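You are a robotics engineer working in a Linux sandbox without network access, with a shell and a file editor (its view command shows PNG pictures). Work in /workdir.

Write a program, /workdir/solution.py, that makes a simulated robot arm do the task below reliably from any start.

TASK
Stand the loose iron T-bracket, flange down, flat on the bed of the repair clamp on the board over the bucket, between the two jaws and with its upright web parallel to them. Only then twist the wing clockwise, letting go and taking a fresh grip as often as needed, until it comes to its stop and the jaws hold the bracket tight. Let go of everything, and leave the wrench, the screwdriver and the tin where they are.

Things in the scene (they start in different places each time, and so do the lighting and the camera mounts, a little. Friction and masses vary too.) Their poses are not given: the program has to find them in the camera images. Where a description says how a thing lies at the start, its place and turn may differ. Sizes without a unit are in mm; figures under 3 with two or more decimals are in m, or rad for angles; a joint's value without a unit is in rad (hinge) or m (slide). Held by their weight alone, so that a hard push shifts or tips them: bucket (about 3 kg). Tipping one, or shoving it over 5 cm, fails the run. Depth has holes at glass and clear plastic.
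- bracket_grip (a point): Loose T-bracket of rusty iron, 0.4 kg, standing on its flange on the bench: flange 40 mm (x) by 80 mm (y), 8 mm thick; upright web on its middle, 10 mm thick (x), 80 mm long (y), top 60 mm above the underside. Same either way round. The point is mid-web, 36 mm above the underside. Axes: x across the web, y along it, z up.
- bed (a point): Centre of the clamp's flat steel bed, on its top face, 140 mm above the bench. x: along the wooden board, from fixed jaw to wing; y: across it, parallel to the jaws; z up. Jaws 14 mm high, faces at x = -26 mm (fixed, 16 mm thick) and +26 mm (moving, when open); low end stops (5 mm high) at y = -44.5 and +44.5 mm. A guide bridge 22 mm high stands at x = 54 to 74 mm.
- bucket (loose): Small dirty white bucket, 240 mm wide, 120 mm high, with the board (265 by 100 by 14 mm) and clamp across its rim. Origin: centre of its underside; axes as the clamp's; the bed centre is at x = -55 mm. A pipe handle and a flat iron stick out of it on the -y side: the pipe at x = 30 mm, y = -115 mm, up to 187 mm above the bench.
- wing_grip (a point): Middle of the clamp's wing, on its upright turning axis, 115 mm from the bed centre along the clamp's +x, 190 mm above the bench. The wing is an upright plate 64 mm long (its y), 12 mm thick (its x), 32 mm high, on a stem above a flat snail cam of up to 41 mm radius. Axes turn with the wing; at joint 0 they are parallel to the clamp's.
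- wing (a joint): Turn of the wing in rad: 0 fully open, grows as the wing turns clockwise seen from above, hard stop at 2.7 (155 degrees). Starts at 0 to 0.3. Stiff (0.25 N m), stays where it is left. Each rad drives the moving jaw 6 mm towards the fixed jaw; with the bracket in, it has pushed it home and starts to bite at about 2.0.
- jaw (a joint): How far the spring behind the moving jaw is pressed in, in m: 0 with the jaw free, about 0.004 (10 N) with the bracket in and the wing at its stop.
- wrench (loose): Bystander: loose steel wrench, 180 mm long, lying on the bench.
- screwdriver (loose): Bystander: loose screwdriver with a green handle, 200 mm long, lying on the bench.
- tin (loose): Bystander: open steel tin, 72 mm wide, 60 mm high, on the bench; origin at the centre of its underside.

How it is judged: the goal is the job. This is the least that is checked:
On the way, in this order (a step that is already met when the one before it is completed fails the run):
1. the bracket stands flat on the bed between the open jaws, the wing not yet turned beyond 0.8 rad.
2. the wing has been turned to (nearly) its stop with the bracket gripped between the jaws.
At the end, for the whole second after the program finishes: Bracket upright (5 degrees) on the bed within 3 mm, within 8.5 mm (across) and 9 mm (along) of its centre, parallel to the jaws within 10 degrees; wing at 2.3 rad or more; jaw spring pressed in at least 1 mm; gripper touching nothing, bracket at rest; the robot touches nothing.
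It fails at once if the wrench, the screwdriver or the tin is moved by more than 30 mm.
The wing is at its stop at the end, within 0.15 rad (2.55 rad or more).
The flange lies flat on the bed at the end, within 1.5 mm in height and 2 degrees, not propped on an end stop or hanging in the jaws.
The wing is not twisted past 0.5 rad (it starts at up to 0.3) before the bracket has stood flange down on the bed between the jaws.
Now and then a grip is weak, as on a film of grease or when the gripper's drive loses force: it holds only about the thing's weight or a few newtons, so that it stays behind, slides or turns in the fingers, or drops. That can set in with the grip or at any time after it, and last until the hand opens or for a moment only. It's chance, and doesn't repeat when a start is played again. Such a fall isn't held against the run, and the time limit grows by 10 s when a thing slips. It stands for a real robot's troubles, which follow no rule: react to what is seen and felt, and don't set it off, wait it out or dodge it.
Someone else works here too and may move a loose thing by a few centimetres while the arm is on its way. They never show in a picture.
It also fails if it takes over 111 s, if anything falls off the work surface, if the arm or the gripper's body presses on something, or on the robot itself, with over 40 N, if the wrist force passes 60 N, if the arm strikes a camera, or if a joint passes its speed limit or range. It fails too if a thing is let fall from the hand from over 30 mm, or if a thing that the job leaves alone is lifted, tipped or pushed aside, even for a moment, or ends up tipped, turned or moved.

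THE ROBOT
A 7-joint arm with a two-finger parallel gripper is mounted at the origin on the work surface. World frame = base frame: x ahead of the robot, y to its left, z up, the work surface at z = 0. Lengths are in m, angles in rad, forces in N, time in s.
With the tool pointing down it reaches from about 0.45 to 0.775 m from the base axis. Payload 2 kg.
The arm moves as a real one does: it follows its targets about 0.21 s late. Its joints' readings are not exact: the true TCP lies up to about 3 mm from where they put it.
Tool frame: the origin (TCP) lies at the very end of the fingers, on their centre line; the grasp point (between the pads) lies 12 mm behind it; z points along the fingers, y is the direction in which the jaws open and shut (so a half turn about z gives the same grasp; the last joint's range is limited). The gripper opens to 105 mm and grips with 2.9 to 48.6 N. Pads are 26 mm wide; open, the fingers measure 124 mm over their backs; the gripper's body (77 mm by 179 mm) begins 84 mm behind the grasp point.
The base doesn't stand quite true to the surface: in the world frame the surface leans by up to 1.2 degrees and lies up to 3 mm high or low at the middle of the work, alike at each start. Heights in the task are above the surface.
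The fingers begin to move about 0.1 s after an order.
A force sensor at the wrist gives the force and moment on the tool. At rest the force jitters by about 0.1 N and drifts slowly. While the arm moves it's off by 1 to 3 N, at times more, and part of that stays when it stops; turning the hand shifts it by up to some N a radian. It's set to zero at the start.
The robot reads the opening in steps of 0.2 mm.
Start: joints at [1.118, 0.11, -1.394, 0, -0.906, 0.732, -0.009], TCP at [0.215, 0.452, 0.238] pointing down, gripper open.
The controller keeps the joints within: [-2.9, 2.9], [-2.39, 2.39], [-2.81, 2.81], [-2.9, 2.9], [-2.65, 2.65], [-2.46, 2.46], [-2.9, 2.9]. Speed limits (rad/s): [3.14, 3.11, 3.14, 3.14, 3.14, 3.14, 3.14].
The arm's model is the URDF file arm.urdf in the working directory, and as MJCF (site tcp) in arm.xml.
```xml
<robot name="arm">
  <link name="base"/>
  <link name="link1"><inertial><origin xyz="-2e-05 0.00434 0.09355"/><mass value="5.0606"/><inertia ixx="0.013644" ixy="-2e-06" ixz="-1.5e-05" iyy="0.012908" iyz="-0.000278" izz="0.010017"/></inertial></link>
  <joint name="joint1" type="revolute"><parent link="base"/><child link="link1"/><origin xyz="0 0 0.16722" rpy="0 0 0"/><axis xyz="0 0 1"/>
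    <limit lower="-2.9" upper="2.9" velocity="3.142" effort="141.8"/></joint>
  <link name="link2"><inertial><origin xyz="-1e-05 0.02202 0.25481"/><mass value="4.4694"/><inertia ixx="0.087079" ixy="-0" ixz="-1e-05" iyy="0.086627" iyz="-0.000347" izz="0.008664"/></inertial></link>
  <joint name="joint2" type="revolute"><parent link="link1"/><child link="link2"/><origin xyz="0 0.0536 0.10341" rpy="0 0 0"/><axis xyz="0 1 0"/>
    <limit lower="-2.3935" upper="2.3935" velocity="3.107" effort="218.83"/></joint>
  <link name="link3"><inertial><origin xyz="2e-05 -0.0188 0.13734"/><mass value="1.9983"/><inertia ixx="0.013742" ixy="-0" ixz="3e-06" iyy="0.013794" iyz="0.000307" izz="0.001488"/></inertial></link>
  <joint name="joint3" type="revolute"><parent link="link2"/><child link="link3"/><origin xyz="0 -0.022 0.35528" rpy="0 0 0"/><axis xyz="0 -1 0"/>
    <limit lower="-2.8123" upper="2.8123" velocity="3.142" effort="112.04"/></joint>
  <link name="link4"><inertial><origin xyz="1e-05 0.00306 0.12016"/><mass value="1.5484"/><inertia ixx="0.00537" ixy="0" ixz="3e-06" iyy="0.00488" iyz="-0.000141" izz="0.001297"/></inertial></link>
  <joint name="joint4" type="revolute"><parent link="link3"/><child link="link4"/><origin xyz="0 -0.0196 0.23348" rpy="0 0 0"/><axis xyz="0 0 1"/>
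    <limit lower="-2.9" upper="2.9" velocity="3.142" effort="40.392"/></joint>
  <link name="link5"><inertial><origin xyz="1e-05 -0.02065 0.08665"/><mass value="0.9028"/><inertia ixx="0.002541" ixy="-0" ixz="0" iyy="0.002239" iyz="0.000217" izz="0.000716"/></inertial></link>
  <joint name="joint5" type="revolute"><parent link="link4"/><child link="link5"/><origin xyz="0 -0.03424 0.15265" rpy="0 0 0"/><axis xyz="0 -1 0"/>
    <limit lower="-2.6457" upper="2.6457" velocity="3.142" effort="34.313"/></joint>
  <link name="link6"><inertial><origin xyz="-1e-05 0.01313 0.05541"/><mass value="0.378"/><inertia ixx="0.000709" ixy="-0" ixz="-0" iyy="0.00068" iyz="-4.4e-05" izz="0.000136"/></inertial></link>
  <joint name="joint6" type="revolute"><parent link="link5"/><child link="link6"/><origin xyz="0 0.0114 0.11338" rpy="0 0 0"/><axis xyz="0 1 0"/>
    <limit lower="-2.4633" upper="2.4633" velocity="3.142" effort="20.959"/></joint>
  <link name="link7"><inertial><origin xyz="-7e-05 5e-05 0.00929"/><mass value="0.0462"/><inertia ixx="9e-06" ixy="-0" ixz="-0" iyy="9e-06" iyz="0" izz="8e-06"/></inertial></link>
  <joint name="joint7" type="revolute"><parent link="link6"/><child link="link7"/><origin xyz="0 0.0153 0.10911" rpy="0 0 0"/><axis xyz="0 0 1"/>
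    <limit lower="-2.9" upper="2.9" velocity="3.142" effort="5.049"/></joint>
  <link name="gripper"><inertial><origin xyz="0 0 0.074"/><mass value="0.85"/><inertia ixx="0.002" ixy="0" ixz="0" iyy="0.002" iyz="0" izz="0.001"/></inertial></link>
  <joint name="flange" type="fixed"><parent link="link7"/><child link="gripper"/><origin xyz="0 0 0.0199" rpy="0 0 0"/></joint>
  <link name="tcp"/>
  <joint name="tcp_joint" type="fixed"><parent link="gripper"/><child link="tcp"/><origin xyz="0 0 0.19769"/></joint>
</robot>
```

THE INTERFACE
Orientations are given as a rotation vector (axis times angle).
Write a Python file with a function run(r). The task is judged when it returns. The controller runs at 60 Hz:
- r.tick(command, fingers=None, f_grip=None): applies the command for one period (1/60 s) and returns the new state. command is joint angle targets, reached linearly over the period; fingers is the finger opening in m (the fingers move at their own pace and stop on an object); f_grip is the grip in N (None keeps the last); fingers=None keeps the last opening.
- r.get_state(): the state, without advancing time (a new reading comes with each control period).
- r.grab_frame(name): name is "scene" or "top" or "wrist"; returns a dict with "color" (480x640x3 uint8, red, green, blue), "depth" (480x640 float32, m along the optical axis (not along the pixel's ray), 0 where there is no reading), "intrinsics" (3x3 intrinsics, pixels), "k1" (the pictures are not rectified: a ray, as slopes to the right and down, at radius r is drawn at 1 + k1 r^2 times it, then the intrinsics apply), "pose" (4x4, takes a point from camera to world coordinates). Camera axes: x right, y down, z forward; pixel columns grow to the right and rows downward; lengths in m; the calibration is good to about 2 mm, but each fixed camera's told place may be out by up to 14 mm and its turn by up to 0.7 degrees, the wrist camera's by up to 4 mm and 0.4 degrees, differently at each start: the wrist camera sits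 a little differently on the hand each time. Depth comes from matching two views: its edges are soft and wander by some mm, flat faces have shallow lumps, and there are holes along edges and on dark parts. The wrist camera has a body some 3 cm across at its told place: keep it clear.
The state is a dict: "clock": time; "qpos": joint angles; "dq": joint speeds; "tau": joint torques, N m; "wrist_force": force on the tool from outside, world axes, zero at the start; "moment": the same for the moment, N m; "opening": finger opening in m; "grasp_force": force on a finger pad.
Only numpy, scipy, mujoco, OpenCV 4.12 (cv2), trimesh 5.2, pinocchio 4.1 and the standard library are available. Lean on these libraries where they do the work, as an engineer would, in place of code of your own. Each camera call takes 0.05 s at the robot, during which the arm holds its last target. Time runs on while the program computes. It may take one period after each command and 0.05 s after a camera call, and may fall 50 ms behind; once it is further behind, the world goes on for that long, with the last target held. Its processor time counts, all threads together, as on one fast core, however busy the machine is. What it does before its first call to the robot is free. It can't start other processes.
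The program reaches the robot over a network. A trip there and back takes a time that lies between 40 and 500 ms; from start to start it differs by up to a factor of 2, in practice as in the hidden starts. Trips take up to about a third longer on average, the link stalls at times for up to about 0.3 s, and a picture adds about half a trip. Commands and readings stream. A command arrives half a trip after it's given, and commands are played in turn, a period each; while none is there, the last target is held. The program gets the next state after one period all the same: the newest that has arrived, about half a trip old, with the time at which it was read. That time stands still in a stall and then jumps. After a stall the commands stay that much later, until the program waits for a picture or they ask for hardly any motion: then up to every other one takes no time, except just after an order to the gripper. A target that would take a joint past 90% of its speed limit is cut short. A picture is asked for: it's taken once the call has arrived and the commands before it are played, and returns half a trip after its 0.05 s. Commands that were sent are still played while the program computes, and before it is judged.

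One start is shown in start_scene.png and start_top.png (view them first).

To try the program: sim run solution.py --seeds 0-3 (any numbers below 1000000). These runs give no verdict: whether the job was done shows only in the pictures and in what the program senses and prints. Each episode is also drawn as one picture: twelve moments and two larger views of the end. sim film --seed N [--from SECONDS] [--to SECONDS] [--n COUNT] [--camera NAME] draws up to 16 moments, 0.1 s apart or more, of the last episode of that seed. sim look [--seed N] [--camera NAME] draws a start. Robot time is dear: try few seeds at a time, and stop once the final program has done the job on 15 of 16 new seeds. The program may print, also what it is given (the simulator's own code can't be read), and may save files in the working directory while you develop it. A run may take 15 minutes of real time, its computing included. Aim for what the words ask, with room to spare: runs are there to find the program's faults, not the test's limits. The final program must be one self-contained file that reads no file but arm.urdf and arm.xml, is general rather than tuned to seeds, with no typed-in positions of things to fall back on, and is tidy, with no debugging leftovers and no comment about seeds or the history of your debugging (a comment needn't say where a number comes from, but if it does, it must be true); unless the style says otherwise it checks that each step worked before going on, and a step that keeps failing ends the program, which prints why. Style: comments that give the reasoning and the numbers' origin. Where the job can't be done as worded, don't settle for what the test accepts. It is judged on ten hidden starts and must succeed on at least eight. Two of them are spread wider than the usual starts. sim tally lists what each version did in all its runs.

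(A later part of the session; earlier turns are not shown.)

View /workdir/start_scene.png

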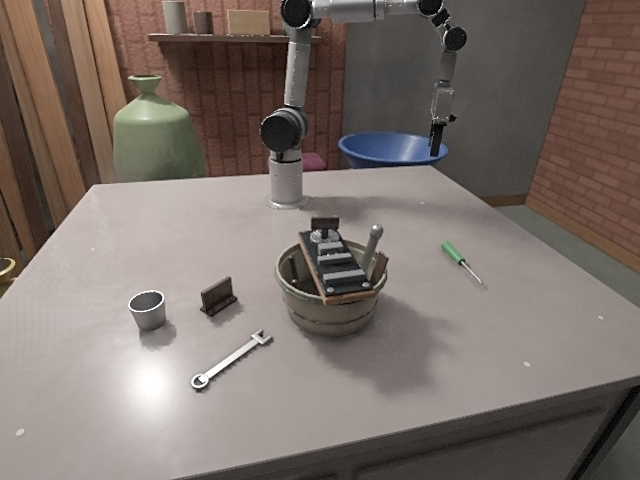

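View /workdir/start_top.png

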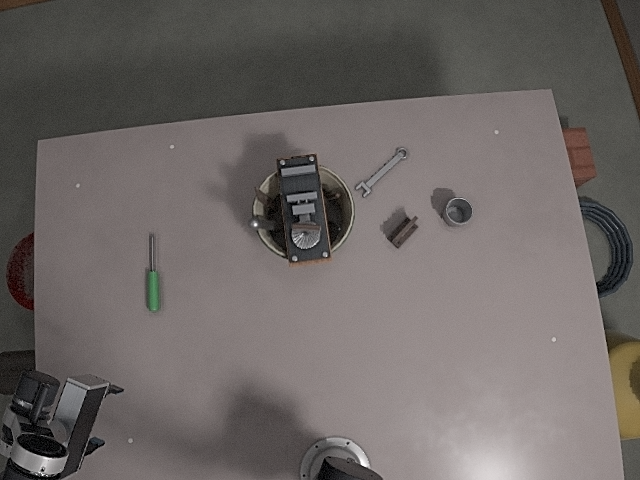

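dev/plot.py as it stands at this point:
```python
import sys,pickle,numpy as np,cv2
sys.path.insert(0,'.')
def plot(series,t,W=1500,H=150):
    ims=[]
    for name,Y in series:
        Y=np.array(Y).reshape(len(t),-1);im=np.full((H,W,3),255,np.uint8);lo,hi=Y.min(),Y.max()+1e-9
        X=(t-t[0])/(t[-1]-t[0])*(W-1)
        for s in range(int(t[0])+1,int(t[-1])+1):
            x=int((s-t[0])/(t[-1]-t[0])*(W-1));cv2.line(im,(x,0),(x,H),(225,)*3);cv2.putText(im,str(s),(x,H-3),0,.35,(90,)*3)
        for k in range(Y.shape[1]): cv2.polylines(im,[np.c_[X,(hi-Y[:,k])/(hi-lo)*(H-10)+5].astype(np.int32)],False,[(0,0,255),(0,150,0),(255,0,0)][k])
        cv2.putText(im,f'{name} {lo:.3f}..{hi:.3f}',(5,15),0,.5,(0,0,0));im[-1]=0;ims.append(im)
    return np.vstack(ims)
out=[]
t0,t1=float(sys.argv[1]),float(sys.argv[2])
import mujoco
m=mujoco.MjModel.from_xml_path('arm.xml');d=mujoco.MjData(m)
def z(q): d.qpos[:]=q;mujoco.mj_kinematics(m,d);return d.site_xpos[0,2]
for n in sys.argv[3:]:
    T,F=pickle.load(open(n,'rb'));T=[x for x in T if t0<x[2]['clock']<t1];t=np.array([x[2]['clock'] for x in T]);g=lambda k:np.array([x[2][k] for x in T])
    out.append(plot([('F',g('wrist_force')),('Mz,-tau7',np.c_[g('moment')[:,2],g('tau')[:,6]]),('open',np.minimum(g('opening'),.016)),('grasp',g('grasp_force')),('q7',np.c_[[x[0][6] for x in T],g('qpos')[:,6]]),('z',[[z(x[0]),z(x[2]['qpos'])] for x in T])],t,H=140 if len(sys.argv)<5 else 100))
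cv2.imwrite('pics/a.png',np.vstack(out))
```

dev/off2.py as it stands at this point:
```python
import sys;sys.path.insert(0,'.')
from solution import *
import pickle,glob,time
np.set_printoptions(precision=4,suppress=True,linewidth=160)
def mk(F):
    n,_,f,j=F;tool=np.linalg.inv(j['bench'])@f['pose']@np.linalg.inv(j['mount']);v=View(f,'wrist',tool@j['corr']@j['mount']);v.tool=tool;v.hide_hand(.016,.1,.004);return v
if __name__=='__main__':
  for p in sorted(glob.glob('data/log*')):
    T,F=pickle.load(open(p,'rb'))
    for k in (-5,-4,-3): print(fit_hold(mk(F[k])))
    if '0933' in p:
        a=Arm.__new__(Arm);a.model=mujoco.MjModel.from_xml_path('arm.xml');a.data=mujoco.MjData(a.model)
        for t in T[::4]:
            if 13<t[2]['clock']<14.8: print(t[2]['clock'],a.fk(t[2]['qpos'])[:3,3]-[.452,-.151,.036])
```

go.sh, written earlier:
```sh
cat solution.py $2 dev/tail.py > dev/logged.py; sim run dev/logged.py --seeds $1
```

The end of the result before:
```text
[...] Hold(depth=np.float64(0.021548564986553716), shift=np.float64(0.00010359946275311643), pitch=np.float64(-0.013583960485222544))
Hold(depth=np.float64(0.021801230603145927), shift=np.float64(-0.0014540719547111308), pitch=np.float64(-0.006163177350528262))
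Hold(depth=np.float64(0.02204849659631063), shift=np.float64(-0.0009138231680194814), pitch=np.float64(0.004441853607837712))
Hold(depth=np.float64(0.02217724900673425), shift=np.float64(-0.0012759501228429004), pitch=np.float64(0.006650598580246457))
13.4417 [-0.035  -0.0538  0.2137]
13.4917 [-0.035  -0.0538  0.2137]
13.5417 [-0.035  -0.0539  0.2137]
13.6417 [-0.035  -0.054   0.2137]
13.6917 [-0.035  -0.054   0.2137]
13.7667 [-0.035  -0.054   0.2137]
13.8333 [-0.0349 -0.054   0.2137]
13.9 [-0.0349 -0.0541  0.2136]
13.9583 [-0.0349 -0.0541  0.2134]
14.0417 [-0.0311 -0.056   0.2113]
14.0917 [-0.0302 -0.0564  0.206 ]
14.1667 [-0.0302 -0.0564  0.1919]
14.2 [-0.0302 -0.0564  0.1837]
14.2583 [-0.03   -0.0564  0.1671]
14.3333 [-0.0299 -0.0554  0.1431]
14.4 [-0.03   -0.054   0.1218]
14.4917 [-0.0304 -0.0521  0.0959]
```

```bash
cd /workdir; bash dev/go.sh 3-10 | sed 's/np.float64//g' | grep -v drawn
```

```text
seed 3: ran (42.66 s, 0.42 s of it while the program computed)
  peaks (forces smoothed over 0.04 s; joint_speed as a share of its limit): {'wrist_N': 9.39, 'joint_speed': 0.72}; upsets: ['bracket was moved 25 mm at 12.0 s']
  printed:
     10.7 s  wrist camera is out by [-0.9  0.6] mm, [ 0.22 -0.13] degrees
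     18.8 s  lifted 3.0 N, Hold(depth=(0.021896247914838532), shift=(-0.00020581668327113167), pitch=(0.004740899735788796)) 20.0
     21.3 s  Hold(depth=(0.02134369103091484), shift=(-0.00045078158508816274), pitch=(-0.017409580615774068))
     21.3 s  0.0007948400668898047
     22.6 s  Hold(depth=(0.022142781119405153), shift=(-0.000606676145273613), pitch=(0.006976401634810372))
     22.6 s  0.0006877518042675342
     26.4 s  True [0.     0.0006 0.02  ] 9.351066769965618
     28.5 s  bracket at x 1.0, y -0.3, z -0.1 mm, skew 0.001, pitch 0.000; wing at 0.089 rad Pose(p=array([0.6101, 0.0458, 0.1395]), yaw=(-3.0798966635655507))
     29.9 s  [-0.001   0.0001  0.0001]
     38.4 s  stopped True 2.719 False
     40.7 s  bracket at x -5.6, y 1.9, z 0.1 mm, skew -0.001, pitch 0.001; wing at 2.699 rad Pose(p=array([0.6098, 0.046 , 0.1396]), yaw=(-3.083790869705149))
     40.7 s  done
    data/log_15291280196.pkl
seed 4: ran (44.69 s, 0.53 s of it while the program computed)
  peaks (forces smoothed over 0.04 s; joint_speed as a share of its limit): {'wrist_N': 13.99, 'joint_speed': 0.71}
  printed:
     10.9 s  wrist camera is out by [-0.3  0.2] mm, [ 0.11 -0.14] degrees
     19.4 s  lifted 4.6 N, Hold(depth=(0.021972307073609885), shift=(-0.0009919259979823472), pitch=(0.0003095009006494)) 20.0
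     22.0 s  Hold(depth=(0.021743377807543176), shift=(-0.0005808579913145762), pitch=(-0.007390948711666218))
     22.0 s  0.0009330429108042176
     23.4 s  Hold(depth=(0.022512949026115035), shift=(-0.0008183771769906464), pitch=(0.019754891689276393))
     23.4 s  0.0005909369158751554
     27.6 s  True [0.     0.0008 0.0198] 14.924504458196942
     29.7 s  bracket at x 0.8, y 0.5, z -0.2 mm, skew 0.009, pitch -0.002; wing at 0.196 rad Pose(p=array([0.5901, 0.013 , 0.1392]), yaw=(2.807788655810192))
     31.1 s  [-0.0002  0.      0.0001]
     40.1 s  stopped True 2.733 False
     42.7 s  bracket at x -5.2, y 2.4, z -0.1 mm, skew -0.015, pitch -0.001; wing at 2.699 rad Pose(p=array([0.59  , 0.0132, 0.1394]), yaw=(2.8023158061937807))
     42.7 s  done
    data/log_15293796954.pkl
seed 5: ran (45.43 s, 0.53 s of it while the program computed)
  peaks (forces smoothed over 0.04 s; joint_speed as a share of its limit): {'wrist_N': 11.69, 'joint_speed': 0.71}
  printed:
     10.0 s  wrist camera is out by [1.6 1.8] mm, [ 0.01 -0.01] degrees
     20.6 s  lifted 4.2 N, Hold(depth=(0.022103532753037912), shift=(-0.00045400725168076583), pitch=(0.004911178444363669)) 20.0
     24.0 s  Hold(depth=(0.022126018639203493), shift=(-7.116922158604405e-05), pitch=(0.005489142711629742))
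     24.0 s  0.0011024267351853975
     25.3 s  Hold(depth=(0.021753539865170715), shift=(-0.00025273629609021825), pitch=(-0.009778254705681265))
     25.3 s  0.0010814407570698288
     28.9 s  True [0.     0.0003 0.0204] 9.075180404704447
     31.0 s  bracket at x 0.9, y -0.4, z -0.0 mm, skew 0.003, pitch 0.003; wing at 0.019 rad Pose(p=array([0.575 , 0.1883, 0.1392]), yaw=(2.96506499184307))
     32.4 s  [-0.002   0.0009  0.0001]
     41.0 s  stopped True 2.720 False
     43.5 s  bracket at x -5.6, y 1.4, z 0.1 mm, skew 0.004, pitch -0.000; wing at 2.697 rad Pose(p=array([0.5745, 0.1877, 0.1393]), yaw=(2.9553936385798067))
     43.5 s  done
    data/log_15297042593.pkl
seed 6: ran (43.56 s, 0.71 s of it while the program computed)
  peaks (forces smoothed over 0.04 s; joint_speed as a share of its limit): {'wrist_N': 10.76, 'joint_speed': 0.71}
  printed:
     11.2 s  wrist camera is out by [-1.4  1.7] mm, [ 0.17 -0.16] degrees
     19.4 s  lifted 4.3 N, Hold(depth=(0.021220956523326926), shift=(-0.0002004445503993521), pitch=(-0.0287116034723926)) 20.0
     21.7 s  Hold(depth=(0.021128841040951876), shift=(-9.837663563179444e-05), pitch=(-0.030669025347817094))
     21.7 s  0.0009451358033606024
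     23.0 s  Hold(depth=(0.021589762987543656), shift=(-0.00019008564067375666), pitch=(-0.013701326027856914))
     23.0 s  0.0006386361087525588
     26.9 s  True [0.     0.0002 0.0199] 11.181207762106812
     29.0 s  bracket at x 1.4, y 0.2, z 0.1 mm, skew 0.002, pitch 0.002; wing at 0.125 rad Pose(p=array([ 0.6846, -0.0096,  0.1394]), yaw=(3.038335355274028))
     30.4 s  [-0.0005  0.0002  0.0002]
     39.2 s  stopped True 2.723 False
     41.5 s  bracket at x -5.6, y 2.1, z 0.3 mm, skew -0.002, pitch -0.001; wing at 2.709 rad Pose(p=array([ 0.6843, -0.0099,  0.1395]), yaw=(3.0283425690101797))
     41.5 s  done
    data/log_15291577895.pkl
seed 7: ran (44.78 s, 0.38 s of it while the program computed)
  peaks (forces smoothed over 0.04 s; joint_speed as a share of its limit): {'wrist_N': 13.73, 'joint_speed': 0.71}
  printed:
     10.8 s  wrist camera is out by [-1.5 -0.7] mm, [-0.04 -0.26] degrees
     19.7 s  lifted 3.5 N, Hold(depth=(0.022055675006068517), shift=(-0.0007845121678516018), pitch=(0.0019761095891784827)) 20.0
     22.2 s  Hold(depth=(0.021778838566334054), shift=(-0.00015275356596380213), pitch=(-0.009604161658603163))
     22.2 s  0.0009690392126543316
     23.6 s  Hold(depth=(0.02199052340668096), shift=(-0.0006121656111056639), pitch=(-0.004605838743027241))
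     23.6 s  0.0006502665299155205
     27.6 s  True [0.     0.0006 0.0199] 10.486589674417369
     29.8 s  bracket at x 0.8, y 0.2, z -0.2 mm, skew 0.005, pitch 0.001; wing at 0.313 rad Pose(p=array([0.6057, 0.1199, 0.1391]), yaw=(2.926416437071773))
     31.3 s  [-0.0004  0.      0.0001]
     40.2 s  stopped True 2.732 False
     42.7 s  bracket at x -5.1, y 1.6, z -0.2 mm, skew -0.011, pitch -0.005; wing at 2.706 rad Pose(p=array([0.6055, 0.1186, 0.1393]), yaw=(2.9128623374661533))
     42.7 s  done
    data/log_15336842517.pkl
seed 8: ran (43.68 s, 0.27 s of it while the program computed)
  peaks (forces smoothed over 0.04 s; joint_speed as a share of its limit): {'wrist_N': 12.24, 'joint_speed': 0.71}; upsets: ['bracket was moved 16 mm at 14.0 s']
  printed:
     10.2 s  wrist camera is out by [-2.4 -0.4] mm, [-0.16 -0.1 ] degrees
     19.5 s  lifted 4.7 N, Hold(depth=(0.022040202214307143), shift=(-0.00043974904329934644), pitch=(0.001509426762282035)) 20.0
     22.7 s  Hold(depth=(0.022224599083766894), shift=(-0.0001221941914378022), pitch=(0.006832007466730669))
     22.7 s  0.0013556292655736255
     23.9 s  Hold(depth=(0.02242476512364846), shift=(-0.0005420396485002199), pitch=(0.013218987732752804))
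     23.9 s  0.0005301554593146235
     27.9 s  True [0.     0.0005 0.0198] 13.585876043612693
     29.9 s  bracket at x 0.8, y -0.7, z -0.0 mm, skew 0.000, pitch 0.001; wing at 0.204 rad Pose(p=array([0.6066, 0.1415, 0.1393]), yaw=(-2.915358774787926))
     31.3 s  [0.0002 0.0004 0.0001]
     39.5 s  stopped True 2.721 False
     41.8 s  bracket at x -5.5, y 1.4, z 0.2 mm, skew -0.004, pitch 0.001; wing at 2.703 rad Pose(p=array([0.6061, 0.1409, 0.1394]), yaw=(-2.9204089294968556))
     41.8 s  done
    data/log_15336006697.pkl
seed 9: ran (54.39 s, 0.6 s of it while the program computed)
  peaks (forces smoothed over 0.04 s; joint_speed as a share of its limit): {'wrist_N': 8.81, 'joint_speed': 0.71}; upsets: ['bracket was moved 22 mm at 14.3 s']
  printed:
     10.5 s  wrist camera is out by [-1.   2.1] mm, [-0.02  0.22] degrees
     20.0 s  lifted 3.7 N, Hold(depth=(0.02557453499397996), shift=(-0.001680947725597938), pitch=(0.028235547916580395)) 20.0
     21.7 s  the grip on the bracket is weak
     29.2 s  lifted 3.9 N, Hold(depth=(0.022056516275222628), shift=(-0.0007143690522179377), pitch=(-0.0022854975159227464)) 20.0
     31.6 s  Hold(depth=(0.021085494176879757), shift=(-0.000575128157487545), pitch=(-0.03375412688028286))
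     31.6 s  0.0011577912420014601
     32.9 s  Hold(depth=(0.021703690700096243), shift=(-0.0003120833182352345), pitch=(-0.013185217485703437))
     32.9 s  0.0007681220862149171
     36.5 s  True [ 0.     -0.0003  0.0204] 8.908511848526995
     38.6 s  bracket at x 0.5, y 0.2, z 0.0 mm, skew -0.007, pitch 0.000; wing at 0.203 rad Pose(p=array([0.6477, 0.0844, 0.1396]), yaw=(-2.9236804223509725))
     41.9 s  [ 0.      0.0003 -0.0001]
     50.2 s  stopped True 2.720 False
     52.5 s  bracket at x -5.6, y 0.2, z -0.0 mm, skew -0.008, pitch -0.000; wing at 2.700 rad Pose(p=array([0.6471, 0.0841, 0.1396]), yaw=(-2.931007181931691))
     52.5 s  done
    data/log_15354080028.pkl
seed 10: ran (44.07 s, 0.29 s of it while the program computed)
  peaks (forces smoothed over 0.04 s; joint_speed as a share of its limit): {'wrist_N': 26.96, 'joint_speed': 0.71}
  printed:
     10.4 s  wrist camera is out by [-3.4 -2.1] mm, [ 0.23 -0.04] degrees
     19.1 s  lifted 3.7 N, Hold(depth=(0.022080407053274912), shift=(-0.0008622807684796618), pitch=(0.0032413141240862707)) 20.0
     22.4 s  Hold(depth=(0.021823523861365428), shift=(-0.00017058481064108344), pitch=(-0.0027150792850772136))
     22.4 s  0.0007028440007235078
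     23.6 s  Hold(depth=(0.02219390600058485), shift=(-0.0005487995130112264), pitch=(0.007647471101074159))
     23.6 s  0.0005744453095011527
     27.5 s  True [0.     0.0006 0.02  ] 9.514455870238862
     29.6 s  bracket at x 1.2, y 0.1, z 0.2 mm, skew -0.001, pitch 0.002; wing at 0.289 rad Pose(p=array([0.5887, 0.0979, 0.1394]), yaw=(2.863593684461013))
     31.0 s  [0.0004 0.0005 0.0001]
     39.7 s  stopped True 2.732 False
     42.1 s  bracket at x -5.8, y 1.7, z 0.3 mm, skew -0.011, pitch -0.000; wing at 2.700 rad Pose(p=array([0.5879, 0.0982, 0.1395]), yaw=(2.861975602188327))
     42.1 s  done
    data/log_15345477533.pkl
8 run
```

```bash
cd /workdir; python dev/plot.py 16 44 data/log_15354080028.pkl data/log_15345477533.pkl; sim tally | tail -20
```

View /workdir/pics/a.png

```text
version 1, dev/cap.py: 6 runs, on seeds 0-5; peak wrist force 0 N, highest fall 0 mm, largest shift of a thing to be left alone 0 mm
version 2, dev/cap2.py: 3 runs, on seeds 0-2; peak wrist force 1 N, highest fall 0 mm, largest shift of a thing to be left alone 0 mm
version 3, dev/logged.py: 3 runs, on seeds 0-2; peak wrist force 13 N, highest fall 0 mm, largest shift of a thing to be left alone 0 mm
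version 4, dev/logged.py: 8 runs, on seeds 3-10; peak wrist force 27 N, highest fall 0 mm, largest shift of a thing to be left alone 0 mm
The program as it stands hasn't run.
```

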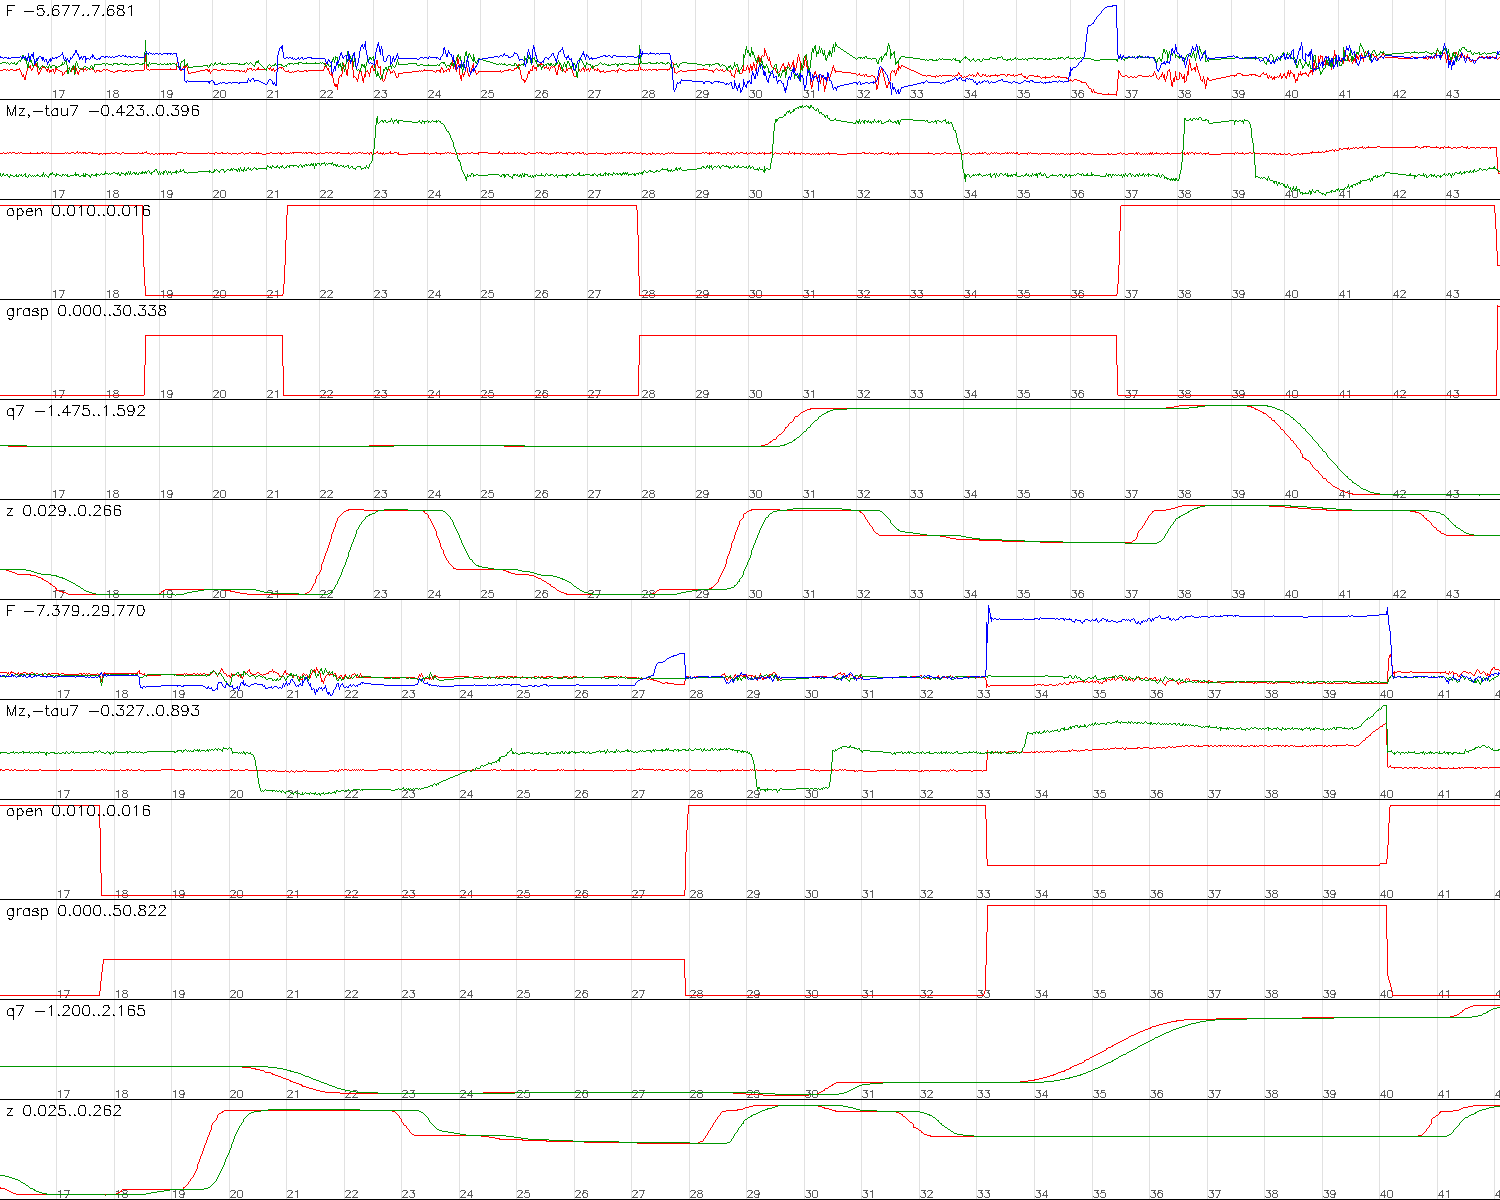

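```bash
cd /workdir; cat > dev/off3.py <<'E'
from off2 import *
rng=np.random.default_rng(0)
acc=[]
for p in sorted(glob.glob('data/log*'))[:11]:
    T,F=pickle.load(open(p,'rb'))
    if F[-1][3] is None: continue
    v=mk(F[-1]);c=fit_clamp(v,Pose(*F[-1][3]['clamp']));a=wing_angle(v,c)
    q=local(Pose(c.p+WING_X*heading(c.yaw),c.yaw-a),v.points());acc.append(q[(abs(q[:,1])<.004)&(abs(q[:,0])<.02)])
    errs=[]
    for i in range(6):
        g=Pose(c.p+.04*heading(rng.uniform(0,7))+[0,0,rng.uniform(-.012,.012)],c.yaw+rng.uniform(-.15,.15));k=fit_clamp(v,g);errs.append(None if k is None else round(1000*np.linalg.norm(k.p-c.p),1))
    # fingertip depth
    f=F[1][2] if F[1][0]=='wrist' else F[0][2];j=F[-1][3]
    w=View(f,'wrist',j['corr']@j['mount']);P=w.points();P=P[(abs(P[:,0])<.01)&(P[:,1]>.053)&(P[:,1]<.06)&(P[:,2]<.02)&(P[:,2]>-.02)]
    print(p,errs,fit_clamp(v,Pose(c.p+2*BOARD_X*heading(c.yaw),c.yaw+np.pi)),len(P) and np.percentile(P[:,2],[90,98]))
A=np.vstack(acc)
for x in np.arange(.005,.016,.001):
    z=A[(abs(abs(A[:,0])-x)<.0005),2];print(round(x,3),np.percentile(z,[10,25,50,75,90]))
E
python dev/off3.py | sed 's/np.float64//g'
python - <<'E'
import pickle,cv2,numpy as np
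T,F=pickle.load(open('/workdir/data/log_15345477533.pkl','rb'))
ims=[cv2.resize(F[k][2]['color'][100:300,c:c+200,::-1],None,fx=3,fy=3,interpolation=cv2.INTER_CUBIC) for k,c in ((-5,80),(-4,40))]
cv2.imwrite('/workdir/pics/b.png',np.hstack(ims))
E
```

View /workdir/pics/b.png

```text
data/log_15039732313.pkl [(0.1), (0.9), (0.4), (0.9), (0.9), (0.9)] None [0.006  0.0143]
data/log_15040473512.pkl [(0.4), (0.2), (0.1), (0.9), (1.0), (1.0)] None [0.0077 0.0154]
data/log_15040933051.pkl [(0.3), (0.5), (0.0), (0.8), (0.6), (0.1)] None [0.0058 0.013 ]
data/log_15291280196.pkl [(0.1), (0.9), (0.4), (0.2), (0.1), (0.9)] None [0.0003 0.0105]
data/log_15291577895.pkl [(0.3), (0.4), (0.6), (0.3), (0.3), (0.6)] None [0.005  0.0123]
data/log_15293796954.pkl [(0.7), (0.7), (0.1), (0.8), (0.8), (0.1)] None [0.0143 0.0182]
data/log_15297042593.pkl [(0.7), (0.7), (0.6), (0.7), (0.1), (0.0)] None [0.0031 0.0116]
data/log_15336006697.pkl [(0.7), (0.0), (0.6), (0.2), (0.7), (0.1)] None [0.0066 0.0141]
data/log_15336842517.pkl [(0.5), (0.8), (0.8), (0.1), (0.8), (0.8)] None [0.0066 0.0168]
data/log_15345477533.pkl [(0.2), (0.1), (0.6), (0.4), (0.6), (0.6)] None [0.0054 0.0122]
data/log_15354080028.pkl [(0.7), (0.1), (0.2), (0.2), (0.3), (0.2)] None [0.0009 0.0078]
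0.005 [0.0443 0.0531 0.0607 0.0634 0.0647]
0.006 [0.0405 0.045  0.0527 0.059  0.0621]
0.007 [0.0334 0.0379 0.0396 0.0439 0.0557]
0.008 [0.0179 0.0247 0.0329 0.0378 0.0395]
0.009 [0.0142 0.0166 0.0237 0.0315 0.0358]
0.01 [0.0126 0.0132 0.0144 0.0183 0.0287]
0.011 [0.012  0.0127 0.0132 0.0138 0.0146]
0.012 [0.012  0.0125 0.013  0.0137 0.0143]
0.013 [0.0121 0.0125 0.0131 0.0137 0.0143]
0.014 [0.0121 0.0125 0.0131 0.0137 0.0146]
0.015 [0.0122 0.0126 0.0131 0.0136 0.0143]
```

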